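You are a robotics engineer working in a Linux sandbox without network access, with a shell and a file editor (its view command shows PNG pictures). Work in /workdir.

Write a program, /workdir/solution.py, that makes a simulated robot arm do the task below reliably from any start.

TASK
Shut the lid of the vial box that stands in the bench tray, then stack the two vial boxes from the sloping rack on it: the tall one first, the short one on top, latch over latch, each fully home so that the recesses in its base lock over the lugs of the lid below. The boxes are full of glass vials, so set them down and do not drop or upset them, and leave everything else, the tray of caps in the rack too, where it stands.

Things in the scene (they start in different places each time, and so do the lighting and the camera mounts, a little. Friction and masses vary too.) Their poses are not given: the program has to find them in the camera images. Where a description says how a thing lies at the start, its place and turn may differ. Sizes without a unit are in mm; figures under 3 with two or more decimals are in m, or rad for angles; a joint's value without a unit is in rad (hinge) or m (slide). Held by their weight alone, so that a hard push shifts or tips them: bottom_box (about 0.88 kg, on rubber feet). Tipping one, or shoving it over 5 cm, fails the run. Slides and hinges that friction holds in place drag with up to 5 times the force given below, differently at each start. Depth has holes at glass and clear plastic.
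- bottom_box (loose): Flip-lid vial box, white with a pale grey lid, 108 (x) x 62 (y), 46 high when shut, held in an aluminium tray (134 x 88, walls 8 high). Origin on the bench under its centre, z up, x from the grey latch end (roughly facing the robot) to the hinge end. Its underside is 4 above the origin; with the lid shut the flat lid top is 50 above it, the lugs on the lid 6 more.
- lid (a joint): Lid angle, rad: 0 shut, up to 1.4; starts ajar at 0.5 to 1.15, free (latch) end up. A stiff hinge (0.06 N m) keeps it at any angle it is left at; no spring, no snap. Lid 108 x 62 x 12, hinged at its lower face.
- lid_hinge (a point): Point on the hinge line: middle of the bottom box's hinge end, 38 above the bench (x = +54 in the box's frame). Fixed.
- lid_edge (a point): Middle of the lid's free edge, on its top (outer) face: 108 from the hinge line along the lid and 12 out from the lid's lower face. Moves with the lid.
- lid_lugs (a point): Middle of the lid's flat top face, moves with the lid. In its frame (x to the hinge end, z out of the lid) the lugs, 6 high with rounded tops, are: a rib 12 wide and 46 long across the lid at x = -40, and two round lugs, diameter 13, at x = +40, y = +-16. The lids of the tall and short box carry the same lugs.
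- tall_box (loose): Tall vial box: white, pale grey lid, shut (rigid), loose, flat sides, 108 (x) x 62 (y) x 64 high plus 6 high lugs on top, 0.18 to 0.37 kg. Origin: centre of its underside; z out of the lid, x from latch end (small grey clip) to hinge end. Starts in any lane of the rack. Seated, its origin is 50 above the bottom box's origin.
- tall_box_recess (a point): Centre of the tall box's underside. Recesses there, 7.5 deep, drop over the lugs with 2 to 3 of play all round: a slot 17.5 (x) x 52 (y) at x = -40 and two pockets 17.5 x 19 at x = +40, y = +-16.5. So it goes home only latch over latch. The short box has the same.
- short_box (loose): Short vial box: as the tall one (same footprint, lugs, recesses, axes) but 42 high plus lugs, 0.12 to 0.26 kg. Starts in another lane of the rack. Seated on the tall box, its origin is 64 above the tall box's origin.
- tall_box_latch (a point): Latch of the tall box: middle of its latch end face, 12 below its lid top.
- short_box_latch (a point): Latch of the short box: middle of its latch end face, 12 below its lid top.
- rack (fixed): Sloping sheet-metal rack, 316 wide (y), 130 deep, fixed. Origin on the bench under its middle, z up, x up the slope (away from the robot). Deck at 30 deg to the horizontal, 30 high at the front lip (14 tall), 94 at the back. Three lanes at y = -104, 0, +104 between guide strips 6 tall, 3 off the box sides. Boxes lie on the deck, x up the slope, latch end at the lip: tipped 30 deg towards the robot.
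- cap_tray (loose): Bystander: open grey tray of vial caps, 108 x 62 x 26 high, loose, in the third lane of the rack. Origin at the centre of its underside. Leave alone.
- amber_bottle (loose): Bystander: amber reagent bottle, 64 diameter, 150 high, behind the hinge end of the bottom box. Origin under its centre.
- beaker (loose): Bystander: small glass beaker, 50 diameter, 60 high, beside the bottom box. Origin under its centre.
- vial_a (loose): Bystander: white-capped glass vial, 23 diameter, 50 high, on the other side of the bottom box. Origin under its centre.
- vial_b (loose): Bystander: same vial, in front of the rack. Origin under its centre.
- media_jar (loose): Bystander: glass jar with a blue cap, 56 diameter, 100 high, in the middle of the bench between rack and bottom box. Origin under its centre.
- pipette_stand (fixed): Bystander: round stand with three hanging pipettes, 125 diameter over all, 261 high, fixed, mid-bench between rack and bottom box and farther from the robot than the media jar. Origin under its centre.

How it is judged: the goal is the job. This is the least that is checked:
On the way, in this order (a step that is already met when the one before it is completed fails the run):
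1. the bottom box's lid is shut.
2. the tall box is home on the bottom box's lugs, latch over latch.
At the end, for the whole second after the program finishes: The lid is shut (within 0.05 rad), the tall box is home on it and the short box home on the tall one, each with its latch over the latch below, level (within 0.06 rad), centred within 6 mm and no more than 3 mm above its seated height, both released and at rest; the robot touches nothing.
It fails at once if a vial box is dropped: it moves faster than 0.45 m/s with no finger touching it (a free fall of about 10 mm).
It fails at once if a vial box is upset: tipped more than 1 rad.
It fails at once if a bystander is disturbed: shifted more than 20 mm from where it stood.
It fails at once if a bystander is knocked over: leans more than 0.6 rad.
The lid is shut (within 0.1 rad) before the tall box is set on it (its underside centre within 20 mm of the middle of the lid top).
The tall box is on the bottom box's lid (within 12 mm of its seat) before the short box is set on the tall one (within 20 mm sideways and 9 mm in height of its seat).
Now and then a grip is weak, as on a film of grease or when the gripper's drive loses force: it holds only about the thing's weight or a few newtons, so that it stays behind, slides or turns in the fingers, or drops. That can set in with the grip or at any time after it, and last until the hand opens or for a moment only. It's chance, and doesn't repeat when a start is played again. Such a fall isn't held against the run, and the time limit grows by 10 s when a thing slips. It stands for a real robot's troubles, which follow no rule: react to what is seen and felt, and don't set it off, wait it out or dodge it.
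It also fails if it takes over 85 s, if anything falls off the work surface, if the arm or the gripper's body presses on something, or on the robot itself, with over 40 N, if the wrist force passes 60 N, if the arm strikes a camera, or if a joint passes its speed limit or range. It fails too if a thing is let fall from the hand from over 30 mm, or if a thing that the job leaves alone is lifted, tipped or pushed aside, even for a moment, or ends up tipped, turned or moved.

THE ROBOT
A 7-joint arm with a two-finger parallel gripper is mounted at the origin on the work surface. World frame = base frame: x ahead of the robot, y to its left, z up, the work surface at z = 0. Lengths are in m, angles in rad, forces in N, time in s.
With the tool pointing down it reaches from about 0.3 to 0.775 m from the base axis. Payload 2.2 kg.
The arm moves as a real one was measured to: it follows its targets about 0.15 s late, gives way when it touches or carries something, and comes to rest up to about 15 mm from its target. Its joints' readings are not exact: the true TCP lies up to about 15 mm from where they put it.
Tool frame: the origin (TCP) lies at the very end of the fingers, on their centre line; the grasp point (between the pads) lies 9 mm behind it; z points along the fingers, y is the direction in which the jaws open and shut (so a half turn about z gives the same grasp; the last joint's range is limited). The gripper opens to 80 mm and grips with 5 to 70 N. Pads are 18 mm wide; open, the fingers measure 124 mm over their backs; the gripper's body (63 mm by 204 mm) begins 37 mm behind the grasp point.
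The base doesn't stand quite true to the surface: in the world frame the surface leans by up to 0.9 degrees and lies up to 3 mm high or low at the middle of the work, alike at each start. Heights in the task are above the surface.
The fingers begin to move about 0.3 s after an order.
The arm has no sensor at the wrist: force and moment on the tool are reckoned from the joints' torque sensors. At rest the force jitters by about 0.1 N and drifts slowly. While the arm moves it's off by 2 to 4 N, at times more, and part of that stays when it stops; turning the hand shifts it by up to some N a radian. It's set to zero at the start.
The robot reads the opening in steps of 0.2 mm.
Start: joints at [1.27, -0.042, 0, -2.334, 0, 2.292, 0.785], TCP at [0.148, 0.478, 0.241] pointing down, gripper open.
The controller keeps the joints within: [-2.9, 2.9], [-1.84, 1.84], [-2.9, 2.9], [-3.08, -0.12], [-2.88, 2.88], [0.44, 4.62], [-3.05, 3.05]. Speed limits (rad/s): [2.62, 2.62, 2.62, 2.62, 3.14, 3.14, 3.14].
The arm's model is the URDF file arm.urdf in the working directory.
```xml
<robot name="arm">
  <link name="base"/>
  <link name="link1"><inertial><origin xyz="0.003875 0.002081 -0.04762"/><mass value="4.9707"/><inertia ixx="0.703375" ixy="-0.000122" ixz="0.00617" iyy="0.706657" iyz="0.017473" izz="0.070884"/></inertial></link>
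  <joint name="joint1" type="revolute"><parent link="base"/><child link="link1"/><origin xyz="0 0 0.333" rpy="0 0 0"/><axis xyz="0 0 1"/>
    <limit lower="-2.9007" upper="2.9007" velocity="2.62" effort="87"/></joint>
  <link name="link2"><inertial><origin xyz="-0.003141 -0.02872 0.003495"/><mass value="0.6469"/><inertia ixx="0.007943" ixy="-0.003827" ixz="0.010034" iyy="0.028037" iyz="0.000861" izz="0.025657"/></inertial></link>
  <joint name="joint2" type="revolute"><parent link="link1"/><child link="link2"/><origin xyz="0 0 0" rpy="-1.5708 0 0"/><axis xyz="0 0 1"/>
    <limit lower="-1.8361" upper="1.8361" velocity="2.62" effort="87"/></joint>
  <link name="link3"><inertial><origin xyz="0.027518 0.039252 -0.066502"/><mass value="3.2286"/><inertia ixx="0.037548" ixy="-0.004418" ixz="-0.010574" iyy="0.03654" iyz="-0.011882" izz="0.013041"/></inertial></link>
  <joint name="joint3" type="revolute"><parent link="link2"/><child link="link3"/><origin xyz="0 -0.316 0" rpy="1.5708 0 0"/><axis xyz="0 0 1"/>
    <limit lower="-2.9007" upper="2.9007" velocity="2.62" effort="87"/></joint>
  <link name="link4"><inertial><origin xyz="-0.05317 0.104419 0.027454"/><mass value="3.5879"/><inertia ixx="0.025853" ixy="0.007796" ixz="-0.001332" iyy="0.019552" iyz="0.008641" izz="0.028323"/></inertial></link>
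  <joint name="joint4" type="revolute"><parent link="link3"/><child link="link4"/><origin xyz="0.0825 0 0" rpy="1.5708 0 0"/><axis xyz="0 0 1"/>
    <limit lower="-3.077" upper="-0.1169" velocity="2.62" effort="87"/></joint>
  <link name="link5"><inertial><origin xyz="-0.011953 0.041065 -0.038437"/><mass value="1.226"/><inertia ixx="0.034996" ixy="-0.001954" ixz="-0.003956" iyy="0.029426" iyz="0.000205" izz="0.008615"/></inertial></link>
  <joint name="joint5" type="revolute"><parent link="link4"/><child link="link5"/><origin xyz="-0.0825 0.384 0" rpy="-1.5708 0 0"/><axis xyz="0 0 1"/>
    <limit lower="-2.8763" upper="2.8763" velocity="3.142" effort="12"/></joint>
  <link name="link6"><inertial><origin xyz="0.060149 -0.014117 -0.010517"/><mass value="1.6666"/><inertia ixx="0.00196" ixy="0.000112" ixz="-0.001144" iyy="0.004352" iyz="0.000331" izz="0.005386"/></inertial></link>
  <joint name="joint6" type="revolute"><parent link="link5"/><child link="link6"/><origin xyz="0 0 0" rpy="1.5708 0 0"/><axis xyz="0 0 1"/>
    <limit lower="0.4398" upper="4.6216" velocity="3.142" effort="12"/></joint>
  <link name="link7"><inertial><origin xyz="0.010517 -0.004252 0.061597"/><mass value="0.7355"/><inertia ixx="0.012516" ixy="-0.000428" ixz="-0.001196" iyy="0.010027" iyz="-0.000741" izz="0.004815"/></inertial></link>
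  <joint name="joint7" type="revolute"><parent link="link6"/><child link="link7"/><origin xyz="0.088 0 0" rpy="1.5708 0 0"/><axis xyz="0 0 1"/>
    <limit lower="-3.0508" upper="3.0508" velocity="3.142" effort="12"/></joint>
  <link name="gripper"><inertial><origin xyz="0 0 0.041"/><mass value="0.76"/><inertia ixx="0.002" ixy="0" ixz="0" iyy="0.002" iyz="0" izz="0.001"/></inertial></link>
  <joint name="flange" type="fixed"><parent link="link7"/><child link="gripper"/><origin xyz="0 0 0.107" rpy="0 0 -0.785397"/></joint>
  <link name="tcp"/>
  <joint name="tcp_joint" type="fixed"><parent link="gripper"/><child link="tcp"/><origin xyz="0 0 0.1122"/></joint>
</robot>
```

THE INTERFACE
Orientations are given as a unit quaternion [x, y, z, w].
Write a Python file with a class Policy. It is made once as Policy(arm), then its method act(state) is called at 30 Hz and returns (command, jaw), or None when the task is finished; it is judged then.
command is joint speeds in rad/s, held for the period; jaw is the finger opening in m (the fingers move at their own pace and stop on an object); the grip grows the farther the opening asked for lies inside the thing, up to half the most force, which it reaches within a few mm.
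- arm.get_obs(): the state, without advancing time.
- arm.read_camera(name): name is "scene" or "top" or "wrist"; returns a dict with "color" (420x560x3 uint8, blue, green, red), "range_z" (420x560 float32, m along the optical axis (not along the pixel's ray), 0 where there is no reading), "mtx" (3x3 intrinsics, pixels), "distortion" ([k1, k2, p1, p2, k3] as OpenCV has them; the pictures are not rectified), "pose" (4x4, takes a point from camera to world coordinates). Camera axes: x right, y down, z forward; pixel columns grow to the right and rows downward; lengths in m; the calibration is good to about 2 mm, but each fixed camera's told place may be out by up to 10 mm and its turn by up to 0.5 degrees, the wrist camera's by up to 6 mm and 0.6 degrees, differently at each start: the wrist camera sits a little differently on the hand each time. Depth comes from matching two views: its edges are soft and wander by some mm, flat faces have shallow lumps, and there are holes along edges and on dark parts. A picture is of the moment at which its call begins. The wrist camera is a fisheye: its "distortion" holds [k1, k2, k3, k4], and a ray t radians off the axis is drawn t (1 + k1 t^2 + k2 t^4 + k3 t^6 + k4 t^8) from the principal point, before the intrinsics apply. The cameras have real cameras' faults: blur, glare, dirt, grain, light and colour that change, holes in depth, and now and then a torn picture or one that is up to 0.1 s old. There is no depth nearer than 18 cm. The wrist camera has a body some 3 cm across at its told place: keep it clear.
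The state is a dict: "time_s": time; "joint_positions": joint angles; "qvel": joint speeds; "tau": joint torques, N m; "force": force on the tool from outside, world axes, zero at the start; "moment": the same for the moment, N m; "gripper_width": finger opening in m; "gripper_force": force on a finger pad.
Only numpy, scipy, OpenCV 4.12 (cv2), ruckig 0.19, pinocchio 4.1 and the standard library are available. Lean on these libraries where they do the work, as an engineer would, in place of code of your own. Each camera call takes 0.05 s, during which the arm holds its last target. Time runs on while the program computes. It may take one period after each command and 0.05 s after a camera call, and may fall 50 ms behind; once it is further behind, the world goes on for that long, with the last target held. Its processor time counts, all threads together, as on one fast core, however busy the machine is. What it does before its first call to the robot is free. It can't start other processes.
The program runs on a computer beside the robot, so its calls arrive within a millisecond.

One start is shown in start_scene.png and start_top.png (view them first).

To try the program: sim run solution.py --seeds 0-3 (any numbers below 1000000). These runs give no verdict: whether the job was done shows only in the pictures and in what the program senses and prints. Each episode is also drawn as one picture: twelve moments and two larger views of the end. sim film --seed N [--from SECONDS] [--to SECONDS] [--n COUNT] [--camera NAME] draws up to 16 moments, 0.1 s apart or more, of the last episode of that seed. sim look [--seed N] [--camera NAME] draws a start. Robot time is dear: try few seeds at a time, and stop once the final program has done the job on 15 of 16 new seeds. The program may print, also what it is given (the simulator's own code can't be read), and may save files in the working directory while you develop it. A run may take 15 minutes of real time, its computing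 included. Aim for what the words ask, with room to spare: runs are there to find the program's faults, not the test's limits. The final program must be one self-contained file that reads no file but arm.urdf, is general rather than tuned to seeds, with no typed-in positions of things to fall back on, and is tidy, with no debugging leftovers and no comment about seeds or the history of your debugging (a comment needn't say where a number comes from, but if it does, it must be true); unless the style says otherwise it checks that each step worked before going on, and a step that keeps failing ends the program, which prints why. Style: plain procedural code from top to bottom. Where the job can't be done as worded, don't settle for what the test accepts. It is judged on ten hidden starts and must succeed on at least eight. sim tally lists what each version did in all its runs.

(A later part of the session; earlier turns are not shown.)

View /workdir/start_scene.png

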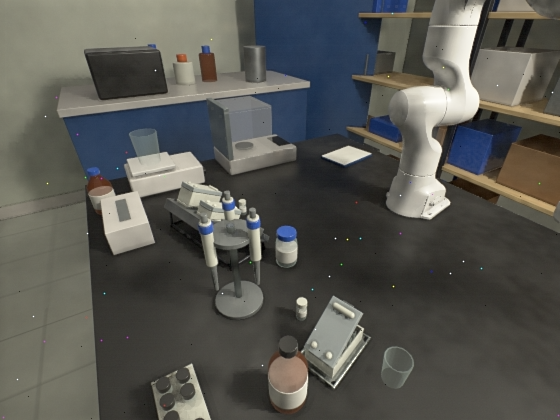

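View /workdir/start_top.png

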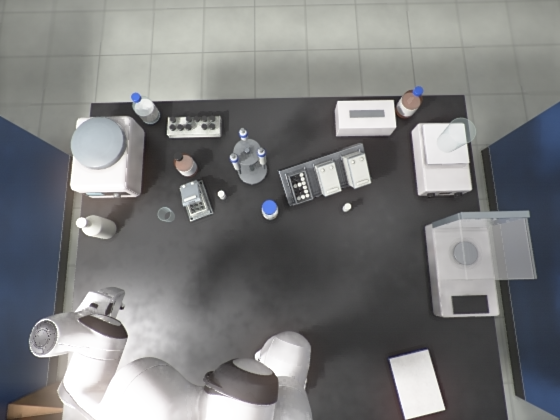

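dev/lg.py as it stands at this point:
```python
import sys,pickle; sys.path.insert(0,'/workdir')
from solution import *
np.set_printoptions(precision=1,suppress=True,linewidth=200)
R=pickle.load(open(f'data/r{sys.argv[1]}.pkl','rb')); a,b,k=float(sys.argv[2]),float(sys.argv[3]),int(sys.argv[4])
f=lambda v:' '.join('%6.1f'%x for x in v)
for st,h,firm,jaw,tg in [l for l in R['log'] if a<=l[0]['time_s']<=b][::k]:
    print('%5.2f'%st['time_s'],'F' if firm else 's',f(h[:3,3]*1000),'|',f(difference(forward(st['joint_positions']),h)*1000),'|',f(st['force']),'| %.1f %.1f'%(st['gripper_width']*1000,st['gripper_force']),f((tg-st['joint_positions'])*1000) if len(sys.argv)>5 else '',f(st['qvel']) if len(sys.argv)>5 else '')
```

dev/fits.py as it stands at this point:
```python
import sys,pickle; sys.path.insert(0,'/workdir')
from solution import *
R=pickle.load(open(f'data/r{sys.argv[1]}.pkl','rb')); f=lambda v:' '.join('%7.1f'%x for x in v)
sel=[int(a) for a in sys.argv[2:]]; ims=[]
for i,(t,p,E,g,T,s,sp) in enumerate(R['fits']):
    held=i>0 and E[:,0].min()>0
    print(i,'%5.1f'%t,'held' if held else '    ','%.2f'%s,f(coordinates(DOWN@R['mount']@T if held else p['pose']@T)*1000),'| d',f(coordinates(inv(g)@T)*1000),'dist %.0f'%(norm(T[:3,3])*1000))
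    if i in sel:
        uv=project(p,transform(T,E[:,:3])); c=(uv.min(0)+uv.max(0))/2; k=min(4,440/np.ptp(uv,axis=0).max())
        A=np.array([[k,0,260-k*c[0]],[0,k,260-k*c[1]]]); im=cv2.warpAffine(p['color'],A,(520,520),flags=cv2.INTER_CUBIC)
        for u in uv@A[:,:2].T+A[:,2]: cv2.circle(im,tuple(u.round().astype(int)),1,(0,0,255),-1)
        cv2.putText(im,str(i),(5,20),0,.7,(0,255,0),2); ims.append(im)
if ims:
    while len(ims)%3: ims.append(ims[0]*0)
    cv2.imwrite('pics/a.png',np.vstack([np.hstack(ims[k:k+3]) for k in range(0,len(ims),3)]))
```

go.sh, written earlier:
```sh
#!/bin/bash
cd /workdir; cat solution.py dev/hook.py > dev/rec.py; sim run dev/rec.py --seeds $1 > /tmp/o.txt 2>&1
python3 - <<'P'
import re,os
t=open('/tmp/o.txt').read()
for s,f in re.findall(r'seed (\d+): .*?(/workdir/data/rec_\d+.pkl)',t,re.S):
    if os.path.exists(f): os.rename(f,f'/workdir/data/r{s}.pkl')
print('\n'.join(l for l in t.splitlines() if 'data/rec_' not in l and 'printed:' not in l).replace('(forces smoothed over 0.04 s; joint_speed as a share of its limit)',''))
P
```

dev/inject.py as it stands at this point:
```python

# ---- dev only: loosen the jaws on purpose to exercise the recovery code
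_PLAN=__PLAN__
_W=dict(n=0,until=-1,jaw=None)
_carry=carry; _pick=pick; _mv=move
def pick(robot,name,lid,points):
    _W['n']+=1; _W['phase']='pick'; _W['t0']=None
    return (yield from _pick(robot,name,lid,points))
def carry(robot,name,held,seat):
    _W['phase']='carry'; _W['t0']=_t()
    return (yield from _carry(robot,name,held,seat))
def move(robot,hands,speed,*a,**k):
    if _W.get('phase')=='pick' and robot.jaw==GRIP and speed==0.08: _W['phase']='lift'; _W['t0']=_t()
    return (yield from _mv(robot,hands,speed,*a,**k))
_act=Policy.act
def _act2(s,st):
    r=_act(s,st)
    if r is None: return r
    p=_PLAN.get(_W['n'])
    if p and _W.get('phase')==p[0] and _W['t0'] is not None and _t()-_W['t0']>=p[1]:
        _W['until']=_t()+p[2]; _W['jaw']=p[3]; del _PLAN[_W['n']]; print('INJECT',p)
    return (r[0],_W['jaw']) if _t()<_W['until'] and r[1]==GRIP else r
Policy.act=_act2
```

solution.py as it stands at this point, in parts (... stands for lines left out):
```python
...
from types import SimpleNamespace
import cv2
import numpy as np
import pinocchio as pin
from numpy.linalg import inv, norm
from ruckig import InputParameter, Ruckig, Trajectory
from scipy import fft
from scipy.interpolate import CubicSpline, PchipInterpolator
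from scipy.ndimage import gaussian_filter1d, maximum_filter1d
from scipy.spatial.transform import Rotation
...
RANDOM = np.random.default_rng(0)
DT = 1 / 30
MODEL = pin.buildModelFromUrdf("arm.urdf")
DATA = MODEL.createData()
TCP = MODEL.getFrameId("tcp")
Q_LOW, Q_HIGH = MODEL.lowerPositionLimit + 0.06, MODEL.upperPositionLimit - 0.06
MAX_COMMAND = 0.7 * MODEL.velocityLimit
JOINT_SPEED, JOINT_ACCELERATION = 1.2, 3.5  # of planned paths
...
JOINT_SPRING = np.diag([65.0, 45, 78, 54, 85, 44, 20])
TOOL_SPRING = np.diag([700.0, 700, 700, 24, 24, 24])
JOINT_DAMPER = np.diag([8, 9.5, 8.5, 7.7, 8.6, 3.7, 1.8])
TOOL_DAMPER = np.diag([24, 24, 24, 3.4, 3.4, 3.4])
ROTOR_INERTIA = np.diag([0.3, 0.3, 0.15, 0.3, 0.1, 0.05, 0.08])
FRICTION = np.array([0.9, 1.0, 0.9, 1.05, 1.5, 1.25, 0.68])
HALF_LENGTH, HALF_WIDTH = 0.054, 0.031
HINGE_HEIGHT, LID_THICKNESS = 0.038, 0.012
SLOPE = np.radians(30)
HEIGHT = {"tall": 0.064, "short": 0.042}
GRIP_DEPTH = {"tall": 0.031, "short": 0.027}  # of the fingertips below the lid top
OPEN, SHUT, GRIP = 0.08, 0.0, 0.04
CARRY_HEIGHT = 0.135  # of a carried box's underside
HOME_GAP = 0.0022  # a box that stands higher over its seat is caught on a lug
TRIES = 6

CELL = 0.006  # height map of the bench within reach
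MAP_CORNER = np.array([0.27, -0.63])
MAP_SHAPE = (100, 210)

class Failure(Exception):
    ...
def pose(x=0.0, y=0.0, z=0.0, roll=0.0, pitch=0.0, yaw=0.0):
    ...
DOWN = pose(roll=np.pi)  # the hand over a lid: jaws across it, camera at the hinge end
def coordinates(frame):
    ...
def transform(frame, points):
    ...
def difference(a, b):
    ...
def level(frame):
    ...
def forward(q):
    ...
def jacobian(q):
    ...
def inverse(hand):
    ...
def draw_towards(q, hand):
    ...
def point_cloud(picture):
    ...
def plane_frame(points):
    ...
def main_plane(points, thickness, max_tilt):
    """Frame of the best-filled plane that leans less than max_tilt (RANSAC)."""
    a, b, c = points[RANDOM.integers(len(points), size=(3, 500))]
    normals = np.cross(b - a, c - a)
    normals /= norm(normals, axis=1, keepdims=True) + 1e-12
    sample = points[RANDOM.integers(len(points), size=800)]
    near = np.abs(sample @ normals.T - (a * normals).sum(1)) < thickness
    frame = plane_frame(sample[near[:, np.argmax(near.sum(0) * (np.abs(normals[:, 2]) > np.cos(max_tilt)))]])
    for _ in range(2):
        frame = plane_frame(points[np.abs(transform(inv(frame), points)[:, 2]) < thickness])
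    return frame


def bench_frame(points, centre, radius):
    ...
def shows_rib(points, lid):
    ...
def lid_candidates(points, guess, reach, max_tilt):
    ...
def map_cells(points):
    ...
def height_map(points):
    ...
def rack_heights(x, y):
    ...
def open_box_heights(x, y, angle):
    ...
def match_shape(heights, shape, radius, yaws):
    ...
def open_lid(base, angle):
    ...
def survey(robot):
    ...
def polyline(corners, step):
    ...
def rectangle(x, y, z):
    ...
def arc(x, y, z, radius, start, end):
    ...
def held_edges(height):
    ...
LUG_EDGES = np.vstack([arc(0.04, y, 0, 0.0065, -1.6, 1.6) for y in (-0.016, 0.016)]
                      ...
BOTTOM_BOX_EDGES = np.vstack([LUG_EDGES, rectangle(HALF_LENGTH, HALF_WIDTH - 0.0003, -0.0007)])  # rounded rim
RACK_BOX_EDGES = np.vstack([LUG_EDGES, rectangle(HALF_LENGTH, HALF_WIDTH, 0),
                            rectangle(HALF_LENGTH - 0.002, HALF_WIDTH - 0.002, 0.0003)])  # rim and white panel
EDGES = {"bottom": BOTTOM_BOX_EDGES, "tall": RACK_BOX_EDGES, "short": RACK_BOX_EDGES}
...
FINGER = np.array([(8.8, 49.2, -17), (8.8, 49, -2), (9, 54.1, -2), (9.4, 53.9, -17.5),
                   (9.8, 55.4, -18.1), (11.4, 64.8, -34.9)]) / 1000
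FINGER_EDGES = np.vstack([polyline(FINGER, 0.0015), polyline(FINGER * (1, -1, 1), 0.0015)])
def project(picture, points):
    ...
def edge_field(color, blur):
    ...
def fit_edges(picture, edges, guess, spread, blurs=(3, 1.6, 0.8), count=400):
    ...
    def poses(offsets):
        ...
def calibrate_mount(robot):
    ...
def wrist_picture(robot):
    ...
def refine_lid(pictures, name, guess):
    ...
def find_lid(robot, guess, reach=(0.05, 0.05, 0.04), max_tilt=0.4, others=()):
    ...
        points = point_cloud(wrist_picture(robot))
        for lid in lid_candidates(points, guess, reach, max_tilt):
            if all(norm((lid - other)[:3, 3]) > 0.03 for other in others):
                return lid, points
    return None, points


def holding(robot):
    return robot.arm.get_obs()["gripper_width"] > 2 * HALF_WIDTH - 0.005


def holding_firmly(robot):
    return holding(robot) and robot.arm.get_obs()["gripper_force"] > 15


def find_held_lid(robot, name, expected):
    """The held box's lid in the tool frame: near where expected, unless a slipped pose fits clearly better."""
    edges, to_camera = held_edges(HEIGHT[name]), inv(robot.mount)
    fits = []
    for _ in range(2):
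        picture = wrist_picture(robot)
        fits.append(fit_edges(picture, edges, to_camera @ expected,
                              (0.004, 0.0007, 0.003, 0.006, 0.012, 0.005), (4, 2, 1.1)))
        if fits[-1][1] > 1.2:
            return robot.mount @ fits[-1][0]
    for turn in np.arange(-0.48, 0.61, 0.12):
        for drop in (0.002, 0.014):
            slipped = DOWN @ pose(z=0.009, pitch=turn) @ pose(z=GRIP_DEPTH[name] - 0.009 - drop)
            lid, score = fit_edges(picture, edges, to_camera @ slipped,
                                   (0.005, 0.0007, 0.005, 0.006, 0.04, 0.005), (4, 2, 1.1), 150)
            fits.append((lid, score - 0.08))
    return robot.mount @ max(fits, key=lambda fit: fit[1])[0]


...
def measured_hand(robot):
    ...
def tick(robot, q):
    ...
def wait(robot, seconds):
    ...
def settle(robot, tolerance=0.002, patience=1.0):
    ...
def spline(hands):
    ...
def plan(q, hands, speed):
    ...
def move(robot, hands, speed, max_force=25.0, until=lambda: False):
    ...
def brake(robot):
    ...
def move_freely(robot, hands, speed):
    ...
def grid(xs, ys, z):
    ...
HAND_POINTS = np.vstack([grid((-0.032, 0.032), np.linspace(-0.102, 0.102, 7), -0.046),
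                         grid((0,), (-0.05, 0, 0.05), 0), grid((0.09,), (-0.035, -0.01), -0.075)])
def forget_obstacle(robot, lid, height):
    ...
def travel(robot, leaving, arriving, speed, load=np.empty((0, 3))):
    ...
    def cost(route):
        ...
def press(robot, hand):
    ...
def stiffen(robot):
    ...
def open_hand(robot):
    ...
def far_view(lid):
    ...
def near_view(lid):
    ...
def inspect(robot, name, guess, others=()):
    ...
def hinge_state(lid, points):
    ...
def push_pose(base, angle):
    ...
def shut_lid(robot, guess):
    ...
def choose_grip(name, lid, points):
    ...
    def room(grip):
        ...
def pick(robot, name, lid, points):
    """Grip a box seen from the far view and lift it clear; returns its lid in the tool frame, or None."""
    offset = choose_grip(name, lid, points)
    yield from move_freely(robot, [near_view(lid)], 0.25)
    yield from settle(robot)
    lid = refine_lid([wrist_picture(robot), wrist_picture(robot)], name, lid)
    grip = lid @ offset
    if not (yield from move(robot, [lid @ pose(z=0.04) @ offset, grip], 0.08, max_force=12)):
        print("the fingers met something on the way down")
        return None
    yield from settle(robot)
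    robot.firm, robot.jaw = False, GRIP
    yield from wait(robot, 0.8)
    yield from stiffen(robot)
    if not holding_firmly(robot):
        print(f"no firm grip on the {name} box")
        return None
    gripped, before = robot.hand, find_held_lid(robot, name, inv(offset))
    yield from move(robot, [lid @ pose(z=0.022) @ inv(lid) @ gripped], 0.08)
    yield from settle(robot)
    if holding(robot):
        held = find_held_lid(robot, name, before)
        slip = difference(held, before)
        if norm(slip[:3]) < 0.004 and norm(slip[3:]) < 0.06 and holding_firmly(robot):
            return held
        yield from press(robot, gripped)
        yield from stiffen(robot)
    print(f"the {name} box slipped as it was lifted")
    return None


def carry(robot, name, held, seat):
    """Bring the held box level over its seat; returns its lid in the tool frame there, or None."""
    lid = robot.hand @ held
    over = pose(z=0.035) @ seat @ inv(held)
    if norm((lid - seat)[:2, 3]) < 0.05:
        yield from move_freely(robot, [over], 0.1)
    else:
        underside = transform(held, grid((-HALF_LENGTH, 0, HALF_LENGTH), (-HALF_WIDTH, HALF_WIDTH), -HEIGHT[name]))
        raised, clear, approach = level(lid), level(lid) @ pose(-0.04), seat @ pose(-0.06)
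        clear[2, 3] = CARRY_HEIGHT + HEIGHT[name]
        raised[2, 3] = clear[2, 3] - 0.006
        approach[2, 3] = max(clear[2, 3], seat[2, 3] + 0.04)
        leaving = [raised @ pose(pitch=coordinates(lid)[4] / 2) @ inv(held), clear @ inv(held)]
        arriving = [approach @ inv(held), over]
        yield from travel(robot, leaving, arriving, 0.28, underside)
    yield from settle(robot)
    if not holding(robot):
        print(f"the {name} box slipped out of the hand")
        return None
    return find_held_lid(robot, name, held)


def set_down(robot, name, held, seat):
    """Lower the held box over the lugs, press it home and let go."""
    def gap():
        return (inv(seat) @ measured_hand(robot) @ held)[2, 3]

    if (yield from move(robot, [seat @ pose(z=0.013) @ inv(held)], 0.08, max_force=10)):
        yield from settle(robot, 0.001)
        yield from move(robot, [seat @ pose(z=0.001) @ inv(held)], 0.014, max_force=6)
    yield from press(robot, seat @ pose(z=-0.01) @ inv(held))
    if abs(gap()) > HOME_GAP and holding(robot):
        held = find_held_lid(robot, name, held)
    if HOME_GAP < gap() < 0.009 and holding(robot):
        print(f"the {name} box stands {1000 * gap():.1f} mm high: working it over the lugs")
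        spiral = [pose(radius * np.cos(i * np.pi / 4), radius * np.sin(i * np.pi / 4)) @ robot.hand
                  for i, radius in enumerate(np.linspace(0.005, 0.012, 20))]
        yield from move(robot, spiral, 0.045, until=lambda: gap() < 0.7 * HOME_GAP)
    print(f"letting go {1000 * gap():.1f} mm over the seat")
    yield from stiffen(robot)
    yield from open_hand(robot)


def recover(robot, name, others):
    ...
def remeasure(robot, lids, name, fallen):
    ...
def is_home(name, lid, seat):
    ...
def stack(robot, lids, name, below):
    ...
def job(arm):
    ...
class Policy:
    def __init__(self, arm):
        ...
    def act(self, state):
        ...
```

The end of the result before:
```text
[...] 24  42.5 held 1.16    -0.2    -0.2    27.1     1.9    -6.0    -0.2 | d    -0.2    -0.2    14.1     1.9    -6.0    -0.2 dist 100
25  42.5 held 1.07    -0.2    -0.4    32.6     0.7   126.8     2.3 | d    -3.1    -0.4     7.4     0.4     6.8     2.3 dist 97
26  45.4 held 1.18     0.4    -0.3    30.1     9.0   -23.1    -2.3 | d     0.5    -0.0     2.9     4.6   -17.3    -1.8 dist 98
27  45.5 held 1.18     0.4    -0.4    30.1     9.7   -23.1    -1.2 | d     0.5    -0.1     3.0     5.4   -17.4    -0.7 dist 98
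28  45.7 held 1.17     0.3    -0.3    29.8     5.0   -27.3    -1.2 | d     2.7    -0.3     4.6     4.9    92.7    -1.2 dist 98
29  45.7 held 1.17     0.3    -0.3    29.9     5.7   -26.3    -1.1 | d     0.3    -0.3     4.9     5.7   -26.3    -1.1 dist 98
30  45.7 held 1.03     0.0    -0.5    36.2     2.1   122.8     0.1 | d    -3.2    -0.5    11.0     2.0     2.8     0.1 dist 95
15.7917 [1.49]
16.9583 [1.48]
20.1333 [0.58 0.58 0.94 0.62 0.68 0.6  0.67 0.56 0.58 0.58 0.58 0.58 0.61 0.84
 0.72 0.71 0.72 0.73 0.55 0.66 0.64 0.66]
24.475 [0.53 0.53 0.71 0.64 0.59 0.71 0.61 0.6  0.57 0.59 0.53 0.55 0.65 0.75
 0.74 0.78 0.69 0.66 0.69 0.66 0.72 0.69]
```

```bash
cd /workdir; python3 - <<'E'
s=open('solution.py').read()
def between(a,b,new):
    global s
    i=s.index(a); j=s.index(b,i); s=s[:i]+new+s[j:]
def rep(a,b):
    global s
    assert a in s,a
    s=s.replace(a,b)
between("def holding(robot)","def find_held_lid",'''def holding(robot, force=0.2):
    """Whether a box is between the fingers, gripped with at least some force."""
    state = robot.arm.get_obs()
    return state["gripper_width"] > 2 * HALF_WIDTH - 0.005 and state["gripper_force"] > force


''')
rep("holding_firmly(robot)","holding(robot, FIRM_GRIP)")
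rep("HOME_GAP =","FIRM_GRIP = 15.0  # N on a pad\nHOME_GAP =")
rep('''    fits = []
    for _ in range(2):''','''    fits = [(to_camera @ expected, 0.8)]
    for _ in range(2):''')
rep("            fits.append((lid, score - 0.08))","            if score > 1.0:\n                fits.append((lid, score - 0.08))")
between("def carry(","def set_down(",'''def carry(robot, name, held, seat):
    """Bring the held box level over its seat; returns its lid in the tool frame there, or None."""
    over, approach = pose(z=0.04) @ seat, seat @ pose(-0.06)
    approach[2, 3] = max(CARRY_HEIGHT + HEIGHT[name], over[2, 3])
    underside = grid((-HALF_LENGTH, 0, HALF_LENGTH), (-HALF_WIDTH, HALF_WIDTH), -HEIGHT[name])
    for _ in range(TRIES):
        lid = robot.hand @ held
        if norm((lid - seat)[:2, 3]) < 0.05:
            yield from move_freely(robot, [over @ inv(held)], 0.1)
        else:
            raised, clear = level(lid) @ pose(pitch=coordinates(lid)[4] / 2), level(lid) @ pose(-0.04)
            clear[2, 3] = CARRY_HEIGHT + HEIGHT[name]
            raised[2, 3] = clear[2, 3] - 0.006
            yield from travel(robot, [raised @ inv(held), clear @ inv(held)], [approach @ inv(held), over @ inv(held)],
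                              0.28, transform(held, underside))
        yield from settle(robot)
        if not holding(robot):
            print(f"the {name} box slipped out of the hand")
            return None
        held = find_held_lid(robot, name, held)
        offset = difference(robot.hand @ held, over)
        if norm(offset[:3]) < 0.008 and norm(offset[3:]) < 0.06:
            return held
        print(f"the {name} box has moved in the fingers")
    raise Failure(f"the {name} box keeps slipping")


''')
open('solution.py','w').write(s)
t=open('dev/inject.py').read()
t=t.replace("_t()-_W['t0']>=p[1]:","(_t()-_W['t0']>=p[1] if len(p)==4 else forward(st['joint_positions'])[1,3]*p[4]>p[1]):")
open('dev/inject.py','w').write(t)
E
dev/go.sh 5 "{1:('carry',0.0,0.9,0.06205),2:('carry',-0.03,0.6,0.066,1)}"
```

```text
seed 5: ran (71.38 s, 3.21 s of it while the program computed)
  peaks : {'wrist_N': 10.95, 'joint_speed': 0.46}
      2.4 lid angle 0.792 rad
      9.2 lid angle -0.004 rad
     17.9 INJECT ('carry', 0.0, 0.9, 0.06205)
     19.1 the tall box slipped out of the hand
     19.1 looking for the tall box
     21.5 tall box: 114.7, -697.6, -38.1 mm from its seat, tilted 0.036, turned 0.526 rad
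     30.2 INJECT ('carry', -0.03, 0.6, 0.066, 1)
     31.2 the tall box slipped out of the hand
     31.2 looking for the tall box
     33.4 tall box: -62.1, -240.8, -44.2 mm from its seat, tilted 0.008, turned -0.057 rad
     46.2 letting go -0.0 mm over the seat
     50.2 tall box: 0.9, 1.2, 0.4 mm from its seat, tilted 0.003, turned -0.001 rad
     66.2 letting go -0.5 mm over the seat
     70.0 short box: 0.5, 0.6, 0.1 mm from its seat, tilted 0.004, turned -0.001 rad
     70.0 done: the lid is shut and both boxes are home
seed 5 drawn, picture: /workdir/pics/film_27_5.png
1 run
```

View /workdir/pics/film_27_5.png

```bash
cd /workdir; python3 dev/lg.py 5 18.3 19.8 2; sim tally | tail -2
```

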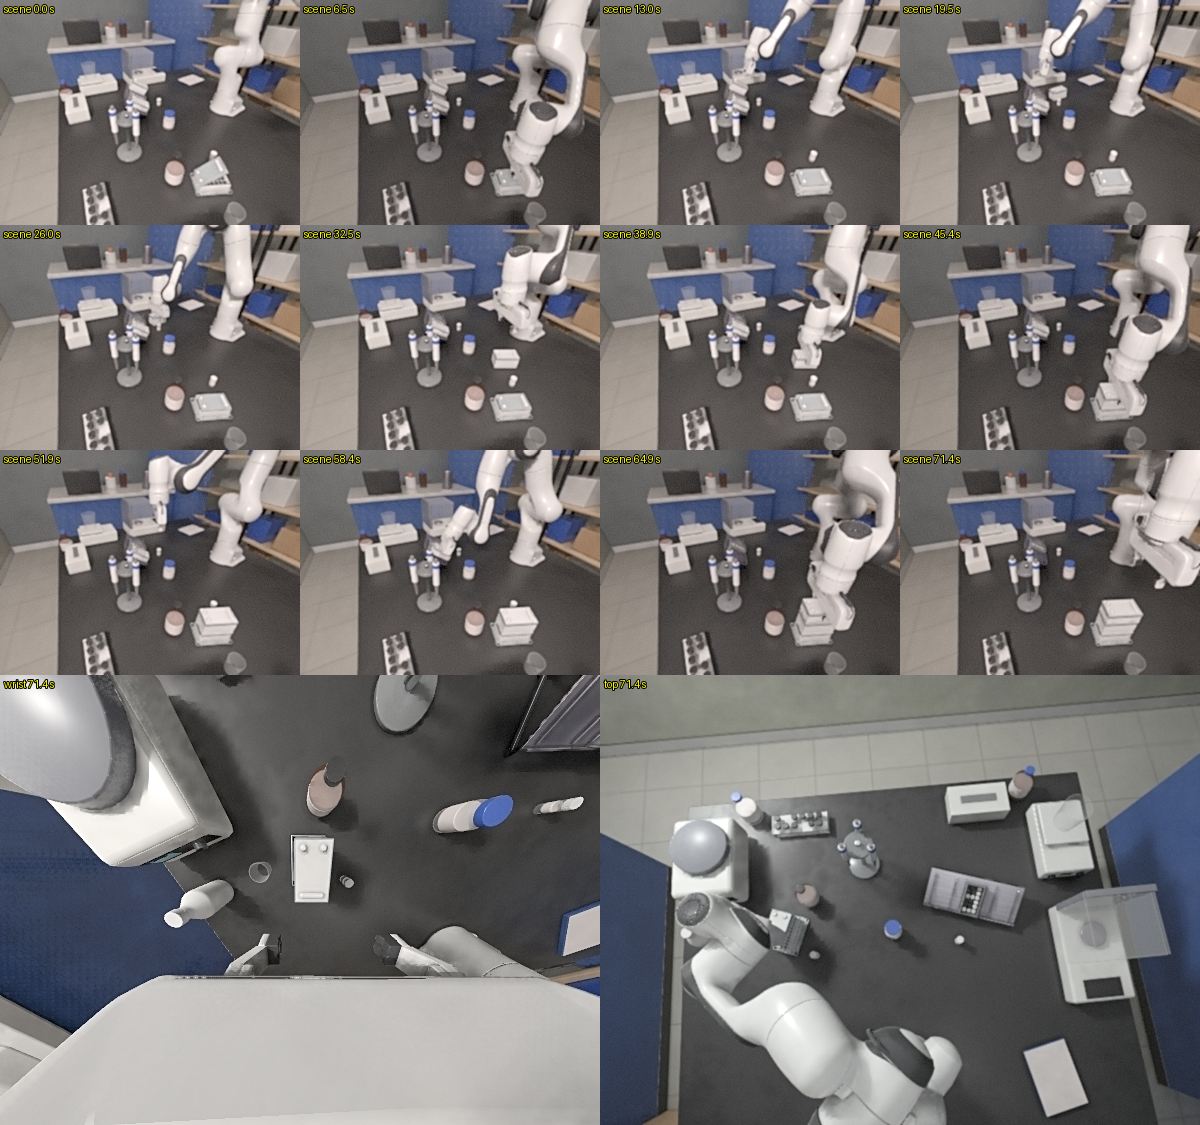

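```text
18.31 F  433.1 -353.0  133.1 |    2.5    0.5   -8.4  -11.7  -37.6    1.9 |    0.7    0.8   -5.5 | 61.7 35.0  
18.38 F  432.9 -352.8  141.1 |    2.8   -1.0   -7.5  -14.8  -39.0   -1.0 |    0.8   -0.6   -5.7 | 61.7 35.0  
18.44 F  432.6 -352.5  148.8 |    3.0   -2.3   -4.9  -17.9  -37.7   -2.9 |    2.0   -1.6   -4.0 | 62.1 2.0  
18.51 F  431.8 -352.0  155.3 |    3.1   -2.8   -1.5  -21.5  -36.7   -3.3 |    1.8   -2.3   -0.8 | 62.1 0.8  
18.57 F  430.4 -351.3  160.4 |    2.6   -2.2    1.3  -20.9  -32.4   -4.7 |    2.6   -0.9    0.6 | 62.1 0.0  
18.64 F  429.6 -350.8  163.5 |    0.7   -0.6    3.3  -12.2  -13.9   -5.8 |    2.1   -2.1    0.2 | 62.1 0.0  
18.71 F  429.5 -350.6  164.2 |   -1.2    0.5    5.6   -4.6    3.4   -4.2 |    3.4   -0.9    0.6 | 62.1 0.0  
18.77 F  429.5 -350.6  164.2 |   -2.5    0.3    5.4   -1.8    8.1   -5.2 |    3.6   -1.6    1.3 | 62.1 0.0  
18.84 F  429.5 -350.6  164.2 |   -3.2   -0.1    2.5    2.3    7.9   -7.9 |    2.1   -1.6    1.0 | 62.1 0.0  
18.91 F  429.5 -350.6  164.2 |   -3.1    0.0    0.1    4.1    7.1   -7.4 |    1.9   -1.3    1.8 | 62.1 0.0  
18.98 F  429.5 -350.6  164.2 |   -1.8    0.7   -0.9    3.0    4.5   -4.8 |    0.9   -1.5    1.0 | 62.1 0.0  
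19.04 F  429.5 -350.6  164.2 |   -0.6    1.3   -0.3    2.0    2.7   -2.8 |    0.5   -1.5    0.7 | 62.1 0.0  
19.11 F  429.5 -350.6  164.2 |    0.3    0.6    0.7    0.5    0.6   -2.7 |    1.6   -1.5    0.4 | 60.9 0.0  
19.18 F  429.5 -350.6  164.2 |   -0.2   -0.2    0.8    0.0    0.4   -3.2 |    0.8   -0.8    1.1 | 55.9 0.0  
19.24 F  429.5 -350.6  164.2 |   -0.9   -0.1    0.1    0.8    1.7   -2.3 |    0.6   -0.3    0.4 | 49.5 0.0  
19.31 F  429.5 -350.6  164.2 |   -0.5    0.4   -0.3    1.2    1.4   -1.2 |    1.7   -1.4    1.0 | 43.3 0.0  
19.38 F  429.5 -350.6  164.2 |    0.1    0.8   -0.1    0.7    0.5   -0.2 |    2.4   -0.3    0.3 | 40.8 0.0  
19.44 F  429.5 -350.6  164.2 |    0.1    0.5    0.1    0.4    0.2   -0.6 |    2.3   -1.5    0.7 | 40.2 0.0  
19.51 F  429.5 -350.6  164.2 |    0.0    0.3    0.2    0.3    0.0   -1.1 |    2.3   -1.9    0.5 | 43.5 0.0  
19.57 F  429.5 -350.6  164.2 |   -0.0    0.3    0.2    0.4    0.1   -1.1 |    2.8   -1.5    0.9 | 49.4 0.0  
19.64 F  429.5 -350.6  164.2 |   -0.0    0.3    0.2    0.3    0.1   -1.1 |    3.0   -1.3    1.0 | 55.9 0.0  
19.71 F  429.5 -350.6  164.2 |   -0.0    0.3    0.2    0.4    0.1   -1.1 |    3.1   -1.4    1.0 | 62.6 0.0  
19.77 F  429.5 -350.6  164.2 |   -0.0    0.2    0.2    0.3    0.1   -1.0 |    3.2   -1.3    1.3 | 69.1 0.0  
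version 11, dev/rec.py: 1 runs, on seeds 5; peak wrist force 11 N, highest fall 96 mm, largest shift of a thing to be left alone 0 mm
The program as it stands hasn't run.
```

```bash
cd /workdir; cat > dev/inject.py <<'E'

# ---- dev only: a box turned in the fingers, and a wrong seat
_TURN,_OFF=__PLAN__
_cg=choose_grip; _carry=carry; _sd=set_down
def choose_grip(name,lid,points):
    t=_TURN.get(name)
    return _cg(name,lid,points) if t is None else pose(z=-0.014,pitch=t)@pose(z=-0.009)@DOWN
def carry(robot,name,held,seat):
    if _TURN.pop(name,None) is not None: held=DOWN@pose(z=GRIP_DEPTH[name])
    return (yield from _carry(robot,name,held,seat))
def set_down(robot,name,held,seat):
    o=_OFF.pop(name,(0,0))
    return (yield from _sd(robot,name,held,seat@pose(*o)))
E
dev/go.sh 9 "({'tall':0.3},{'short':(0.007,0.002)})"; dev/go.sh 3 "({'short':-0.3},{'tall':(-0.003,0.008)})"; sim tally | tail -3
```

```text
seed 9: stopped at 85.00 s: out of time (85.0 s, 4.33 s of it while the program computed)
  peaks : {'wrist_N': 15.53, 'joint_speed': 0.41}
      2.7 lid angle 0.745 rad
      9.4 lid angle -0.007 rad
     22.2 DEV held [-1.690e+01  1.200e+00  2.330e+01 -1.500e+00 -6.049e+02 -2.000e-01] change [-1.690e+01  1.200e+00 -7.700e+00 -1.500e+00 -6.049e+02 -2.000e-01] 0.7s
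     22.2 the tall box has moved in the fingers
     24.1 DEV held [ -13.3    1.    25.7    2.1 -606.7   -4. ] change [ 4.4 -0.2 -0.1  1.4 -1.8 -3.2] 0.1s
     25.3 DEV held [ -16.8    1.4   23.2    4.2 -607.2   -5.9] change [-4.3  0.4 -0.   1.  -0.5 -1.5] 0.0s
     25.3 letting go 18.5 mm over the seat
     29.4 tall box: -16.8, 3.1, 5.8 mm from its seat, tilted 0.100, turned -0.007 rad
     38.9 letting go 0.1 mm over the seat
     42.6 tall box: 2.1, -0.6, 0.7 mm from its seat, tilted 0.003, turned 0.000 rad
     58.2 the short box stands 4.6 mm high: working it over the lugs
     61.3 letting go 4.0 mm over the seat
     65.2 short box: 17.9, 10.8, 3.9 mm from its seat, tilted 0.082, turned 0.017 rad
     69.9 no firm grip on the short box
     69.9 looking for the short box
     71.8 short box: 20.4, 9.2, 3.5 mm from its seat, tilted 0.081, turned 0.019 rad
     81.5 letting go -0.6 mm over the seat
seed 9 drawn, picture: /workdir/pics/film_28_9.png
1 run
seed 3: ran (34.46 s, 1.04 s of it while the program computed)
  peaks : {'wrist_N': 16.12, 'joint_speed': 0.44}
      2.9 lid angle 1.039 rad
     10.1 lid angle -0.005 rad
     18.1 DEV held [ -2.6  -0.2  27.9   8.6 -20.7  -1.1] change [ -1.4  -0.1  -2.9   3.7 -24.3  -2. ] 0.1s
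     24.7 the tall box stands 5.1 mm high: working it over the lugs
     27.8 letting go 5.2 mm over the seat
     31.5 DEV no candidates
     31.5 DEV no candidates
     31.6 DEV no candidates
     31.6 looking for the tall box
     33.1 stopped: the tall box is lost, or does not lie lid up
seed 3 drawn, picture: /workdir/pics/film_29_3.png
1 run
version 12, dev/rec.py: 1 runs, on seeds 9; peak wrist force 16 N, highest fall 2 mm, largest shift of a thing to be left alone 0 mm
version 13, dev/rec.py: 1 runs, on seeds 3; peak wrist force 16 N, highest fall 6 mm, largest shift of a thing to be left alone 80 mm
The program as it stands hasn't run.
```

```bash
cd /workdir; python3 dev/lg.py 3 23.4 30 3; python3 dev/fits.py 3 | tail -8; sim film --seed 3 --from 23.5 --to 31 --n 16 --camera scene;  sim film --seed 9 --from 16 --to 26 --n 8 --camera wrist; ls data
```

View /workdir/pics/film_29_3.png

```text
23.43 F  560.8  192.7   98.6 |   -0.2   -0.2    1.1   -0.3    0.8    0.9 |    0.8   -1.3   -4.3 | 61.7 35.0  
23.52 F  560.8  192.7   97.2 |   -1.2   -0.5   -0.1   -1.7    4.8    0.9 |    0.1   -0.9   -4.1 | 61.7 35.0  
23.62 F  560.9  192.6   95.8 |   -1.8   -0.7   -0.3   -2.7    7.3    0.8 |    0.9   -1.4   -3.9 | 61.7 35.0  
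23.73 F  560.9  192.6   94.4 |   -1.6   -0.7    0.9   -2.3    6.3    0.8 |    0.5   -1.1   -3.1 | 61.7 35.0  
23.82 F  561.0  192.6   93.0 |   -1.2   -0.5    1.7   -1.5    4.0    0.8 |   -0.2   -1.3   -2.4 | 61.7 35.0  
23.93 s  561.0  192.6   91.6 |   -1.0   -0.4    1.6   -0.9    2.3    0.8 |   -2.2   -1.8    1.2 | 61.7 35.0  
24.02 s  561.0  192.6   91.1 |   -0.4   -0.2    2.3   -0.1   -0.0    0.8 |   -2.0   -2.1    0.8 | 61.7 35.0  
24.12 s  561.1  192.6   87.9 |   -0.3   -0.1    5.3    0.2   -0.8    0.8 |   -2.1   -1.6    3.4 | 61.7 35.0  
24.23 s  561.2  192.6   83.9 |   -0.4   -0.1    9.0    0.2   -1.2    0.5 |   -4.0   -2.2    6.7 | 61.7 35.0  
24.32 s  561.3  192.6   81.3 |   -0.4   -0.1   11.5    0.3   -1.2    0.2 |   -4.9   -2.0   10.0 | 61.7 35.0  
24.43 s  561.3  192.6   81.3 |   -0.2   -0.0   11.6    0.5   -1.8   -0.1 |   -2.7   -1.8    5.7 | 61.7 35.0  
24.52 s  561.3  192.6   81.3 |    0.0    0.1   11.6    0.9   -3.1   -0.2 |   -3.4   -2.3    8.5 | 61.7 35.0  
24.73 s  561.3  192.6   81.3 |    0.1    0.1   11.7    1.1   -3.5   -0.2 |   -3.4   -2.1    8.5 | 61.7 35.0  
24.83 s  563.1  192.6   81.3 |   -1.7    0.1   11.7    0.9   -3.4   -0.4 |   -3.5   -2.2    8.7 | 61.7 35.0  
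24.93 s  566.3  192.6   81.3 |   -4.0    0.3   11.7    1.3   -4.5   -0.5 |   -6.7   -2.6   10.2 | 61.7 35.0  
25.03 s  565.0  196.6   81.3 |   -0.5   -3.1   12.0    2.0   -7.3   -0.6 |   -2.2   -1.5    7.0 | 61.7 35.0  
25.13 s  560.8  198.3   81.3 |    3.8   -3.3   12.0    2.2   -8.1   -0.4 |   -1.5   -2.2    7.3 | 61.7 35.0  
25.23 s  556.7  196.7   81.3 |    7.9   -1.4   12.1    2.5   -8.6   -1.7 |   -0.7   -2.0    8.1 | 61.7 35.0  
25.33 s  554.8  192.5   81.3 |    9.8    2.8   11.9    2.8   -9.5   -1.8 |   -1.3   -2.0   12.2 | 61.7 35.0  
25.43 s  556.3  188.1   81.3 |    8.3    7.0   11.9    3.2  -10.8   -2.2 |   -1.5    0.2   11.7 | 61.7 35.0  
25.53 s  560.0  185.6   81.3 |    4.7    9.1   11.9    3.8  -10.4   -4.0 |   -2.4    1.8   12.0 | 61.7 35.0  
25.63 s  564.6  186.1   81.3 |    0.4    8.2   12.0    4.9  -10.2   -6.0 |   -3.7    1.6   10.6 | 61.7 35.0  
25.73 s  567.9  188.7   81.3 |   -2.4    5.5   12.1    5.1  -11.2   -6.9 |   -6.0   -0.1   10.9 | 61.7 35.0  
25.83 s  569.2  193.1   81.3 |   -2.7    0.9   12.2    5.3  -11.8   -7.7 |   -5.2   -2.9   10.3 | 61.7 35.0  
25.93 s  567.8  197.6   81.3 |   -0.1   -3.2   12.3    5.7  -13.2   -7.6 |   -3.6   -2.6    8.9 | 61.7 35.0  
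26.03 s  564.6  200.4   81.3 |    3.1   -5.7   12.2    6.1  -13.7   -6.9 |   -2.6   -5.0    8.0 | 61.7 35.0  
26.13 s  560.1  201.2   81.3 |    7.5   -5.9   12.3    5.8  -13.6   -6.2 |    0.3   -5.2    7.3 | 61.7 35.0  
26.23 s  555.6  199.5   81.3 |   11.5   -3.4   12.1    5.8  -13.4   -4.7 |    2.2   -4.1    8.2 | 61.7 35.0  
26.33 s  552.9  196.2   81.3 |   14.0    0.0   12.0    6.0  -13.3   -4.1 |    2.5   -4.8   10.8 | 61.7 35.0  
26.43 s  552.0  191.7   81.3 |   14.9    4.2   12.0    6.9  -16.7   -4.6 |    4.3   -1.7   10.3 | 61.7 35.0  
26.53 s  553.4  187.2   81.3 |   13.4    8.5   12.0    7.6  -19.1   -5.0 |    3.3    1.0   11.0 | 61.7 35.0  
26.63 s  556.2  184.2   81.3 |   10.7   10.9   12.0    7.8  -18.2   -7.1 |    1.8    3.6   12.0 | 61.7 35.0  
26.73 s  560.8  182.5   81.3 |    6.4   12.1   12.0    8.5  -18.4   -8.8 |   -1.8    3.9   12.9 | 61.7 35.0  
26.83 s  565.3  183.3   81.3 |    2.3   10.0   12.1    9.2  -18.1  -11.7 |   -3.3    2.9   12.8 | 61.7 35.0  
26.93 s  569.0  185.4   81.3 |   -0.7    7.0   12.2    9.2  -18.9  -13.7 |   -3.7    0.8   10.6 | 61.7 35.0  
27.03 s  571.5  189.4   81.3 |   -2.0    2.1   12.2    9.5  -20.2  -15.9 |   -4.8   -0.2    9.7 | 61.7 35.0  
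27.13 s  572.1  193.9   81.3 |   -1.0   -1.9   12.3    9.9  -21.3  -15.8 |   -5.6   -3.2   10.5 | 61.7 35.0  
27.23 s  570.6  198.5   81.3 |    1.1   -5.9   12.4   10.0  -21.6  -15.2 |   -3.5   -6.4    9.5 | 61.7 35.0  
27.33 s  568.1  201.6   81.3 |    3.6   -7.7   12.5   10.7  -23.0  -12.9 |   -1.8   -7.8    8.2 | 61.7 35.0  
27.43 s  563.8  203.8   81.3 |    7.6   -7.9   12.6   10.8  -23.2   -9.5 |    0.9   -7.0    6.4 | 61.7 35.0  
27.53 s  559.4  204.1   81.3 |   10.8   -4.9   12.5   10.4  -23.1   -4.1 |    1.4   -5.4    6.9 | 61.7 35.0  
27.63 s  555.4  202.7   81.3 |   13.8   -1.5   12.3   10.2  -22.5   -0.5 |    4.2   -5.7    8.5 | 61.7 35.0  
27.73 s  553.1  201.3   81.3 |   15.7    0.2   12.1   10.3  -21.8    0.4 |    5.4   -4.7   10.0 | 61.7 35.0  
27.83 s  552.8  201.1   81.3 |   15.8    0.5   12.0   10.3  -21.7    0.6 |    5.3   -5.6   10.1 | 61.7 35.0  
27.93 s  553.3  201.1   81.6 |   15.4    0.5   11.7   10.0  -21.1    0.7 |    5.2   -5.8   10.3 | 61.7 35.0  
28.03 s  556.4  201.2   83.9 |   12.3    0.4    9.4    8.0  -17.0    0.6 |    4.6   -5.6    9.3 | 61.7 35.0  
28.13 s  561.7  201.4   88.0 |    7.2    0.2    5.7    4.7  -10.3    0.3 |    2.1   -5.5    6.2 | 61.7 35.0  
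28.23 s  566.5  201.6   91.7 |    2.6    0.2    2.3    1.8   -4.2    0.0 |   -0.6   -6.0    3.9 | 61.7 35.0  
28.33 s  568.5  201.6   93.2 |    0.8    0.1    0.9    0.6   -1.8   -0.2 |   -1.6   -5.9    3.0 | 61.7 35.0  
28.43 F  568.7  201.6   93.3 |    0.7    0.1    0.8    0.6   -1.7   -0.1 |   -1.6   -5.8    3.0 | 61.7 35.0  
28.53 F  568.7  201.6   93.3 |    0.8    0.1    1.0    0.9   -2.0   -1.7 |   -1.3   -5.0    1.3 | 61.7 35.0  
28.63 F  568.7  201.6   93.3 |    0.9    0.2    1.2    2.1   -1.9   -4.3 |   -0.0   -3.9    0.2 | 61.7 35.0  
28.73 F  568.7  201.6   93.3 |    0.9    0.1    1.2    2.9   -1.6   -4.7 |    0.5   -3.4   -2.1 | 63.0 0.1  
28.83 F  568.7  201.6   93.3 |    0.4    0.9    1.1    3.0   -1.1   -2.7 |    0.9   -1.7   -2.5 | 71.0 0.3  
28.93 F  568.7  201.6   93.3 |    0.2    1.0    0.9    2.5   -0.9   -1.7 |    0.9   -2.4   -2.0 | 78.6 0.0  
29.03 F  568.4  201.2   94.5 |    0.6    0.9   -0.4    2.0   -1.1   -1.5 |    0.9   -2.6   -1.3 | 79.8 0.0  
29.13 F  567.2  199.2  100.1 |    2.0    2.9   -5.0    3.1   -2.4   -1.0 |   -0.2   -1.3   -2.4 | 80.0 0.0  
29.23 F  565.0  195.6  110.3 |    4.4    4.8   -9.6    4.7   -6.8   -1.4 |   -0.4   -1.1   -3.6 | 80.0 0.3  
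29.33 F  562.5  191.3  122.4 |    4.7    3.8  -10.0    4.3   -5.3   -6.4 |    0.7   -2.2   -3.2 | 80.0 0.2  
29.43 F  560.2  187.5  133.1 |    2.7    2.4   -6.3    1.1   -1.9   -4.8 |    0.9   -1.1   -2.2 | 80.0 0.0  
29.53 F  558.9  185.4  139.1 |   -0.6    0.9   -0.8   -0.4    0.6   -3.7 |    0.8   -1.8   -1.0 | 80.0 0.0  
29.63 F  558.5  184.8  140.7 |   -1.8   -2.0    2.2   -1.5    1.0   -3.6 |    0.4   -1.1   -0.4 | 80.0 0.0  
29.73 F  558.5  184.8  140.8 |   -2.4   -2.0    0.1   -2.6    4.3   -1.6 |    0.6   -1.7   -0.9 | 80.0 0.0  
29.83 F  558.5  184.8  140.8 |   -3.4   -1.2   -2.1   -3.4    8.1    0.0 |   -0.4   -1.3   -0.7 | 80.0 0.0  
29.93 F  558.5  184.8  140.8 |   -1.7   -1.0   -0.7   -2.2    3.9   -0.5 |    0.5   -1.9   -0.8 | 80.0 0.0  
1  10.0      1.65   561.2   184.6    51.8     5.5   -29.6  -259.8 | d    -1.0    -0.4    -0.2     6.0    -4.3     9.4 dist 139
2  10.1      1.65   561.2   184.6    51.7     5.4   -29.7  -259.5 | d    -1.0    -0.4    -0.3     5.9    -4.4     9.7 dist 139
3  14.3      1.33   468.0  -160.7   117.9   -15.8  -546.2  -242.3 | d    -0.8     3.3     1.6     7.4    -1.7     1.9 dist 137
4  14.4      1.33   468.0  -160.8   117.9   -14.5  -545.1  -243.7 | d    -0.7     3.3     1.6     8.0    -0.6     0.7 dist 138
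5  17.0 held 1.49    -1.2    -0.1    30.7     4.9     3.6     1.0 | d    -1.2    -0.1    -0.3     4.9     3.6     1.0 dist 100
6  18.1 held 1.47    -2.6    -0.2    27.9     8.6   -20.7    -1.1 | d    -1.4    -0.1    -2.9     3.7   -24.3    -2.0 dist 102
7  21.9 held 1.33    -2.5    -0.2    27.7    10.8   -22.6    -1.6 | d     0.0    -0.1    -0.1     2.2    -1.9    -0.4 dist 102
8  24.7 held 1.39    -2.5    -0.2    27.9    15.9   -23.2    -2.2 | d     0.0     0.0     0.2     5.1    -0.6    -0.7 dist 102
picture: /workdir/pics/part_2_3.png
picture: /workdir/pics/part_3_9.png
ex1.pkl
items.pkl
layouts.pkl
osc.pkl
r0.pkl
r1.pkl
r10.pkl
r11.pkl
r2.pkl
r3.pkl
r4.pkl
r5.pkl
r6.pkl
r7.pkl
r8.pkl
run1.pkl
s0.pkl
s1.pkl
s10.pkl
s11.pkl
s2.pkl
s3.pkl
s4.pkl
s5.pkl
s6.pkl
s7.pkl
s8.pkl
s9.pkl
```

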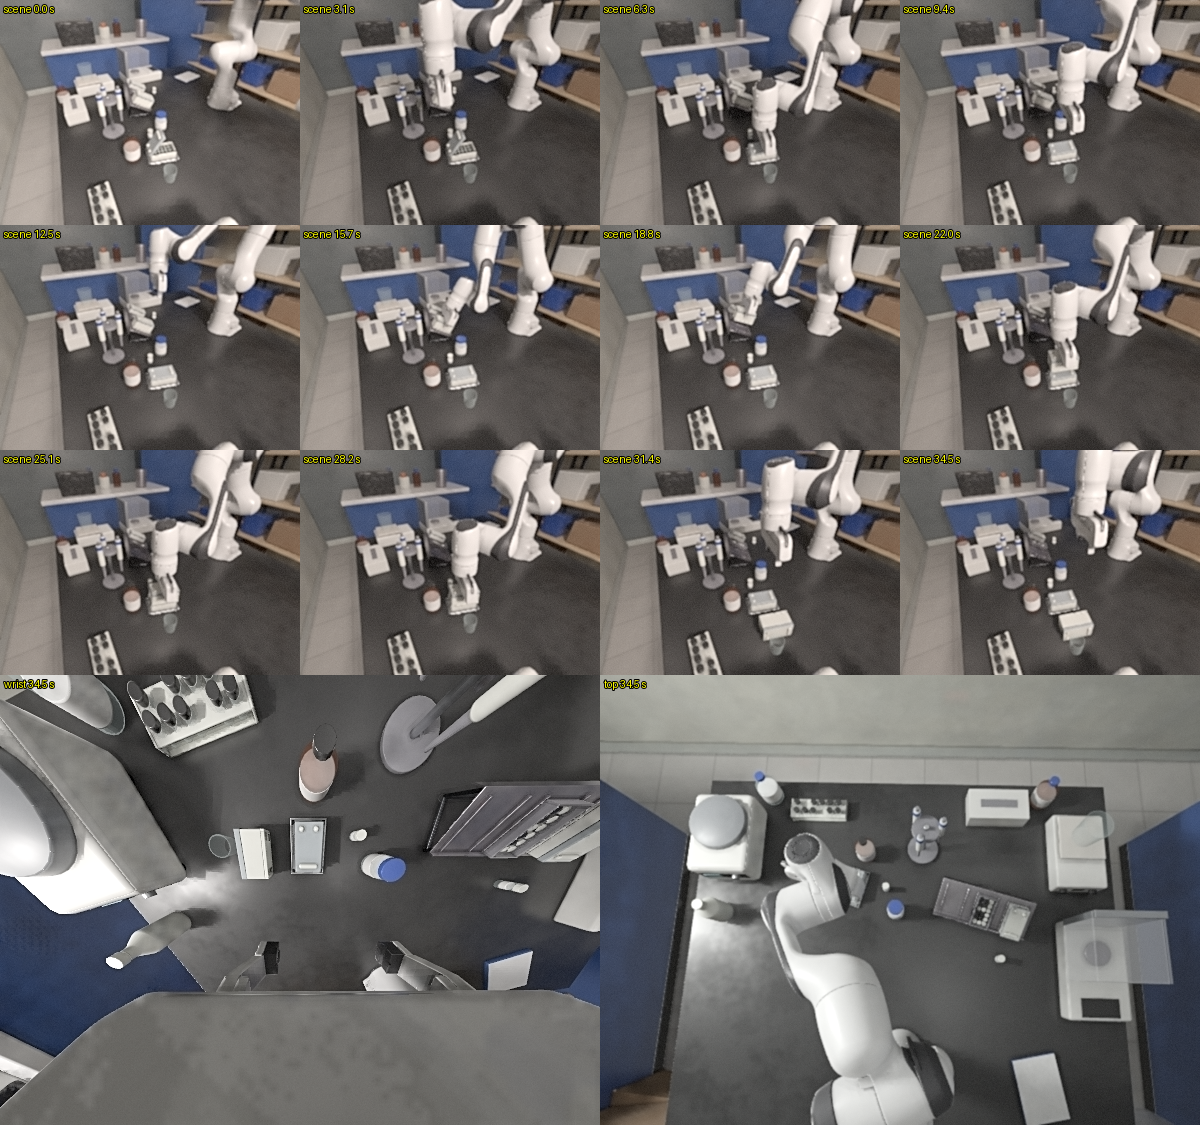

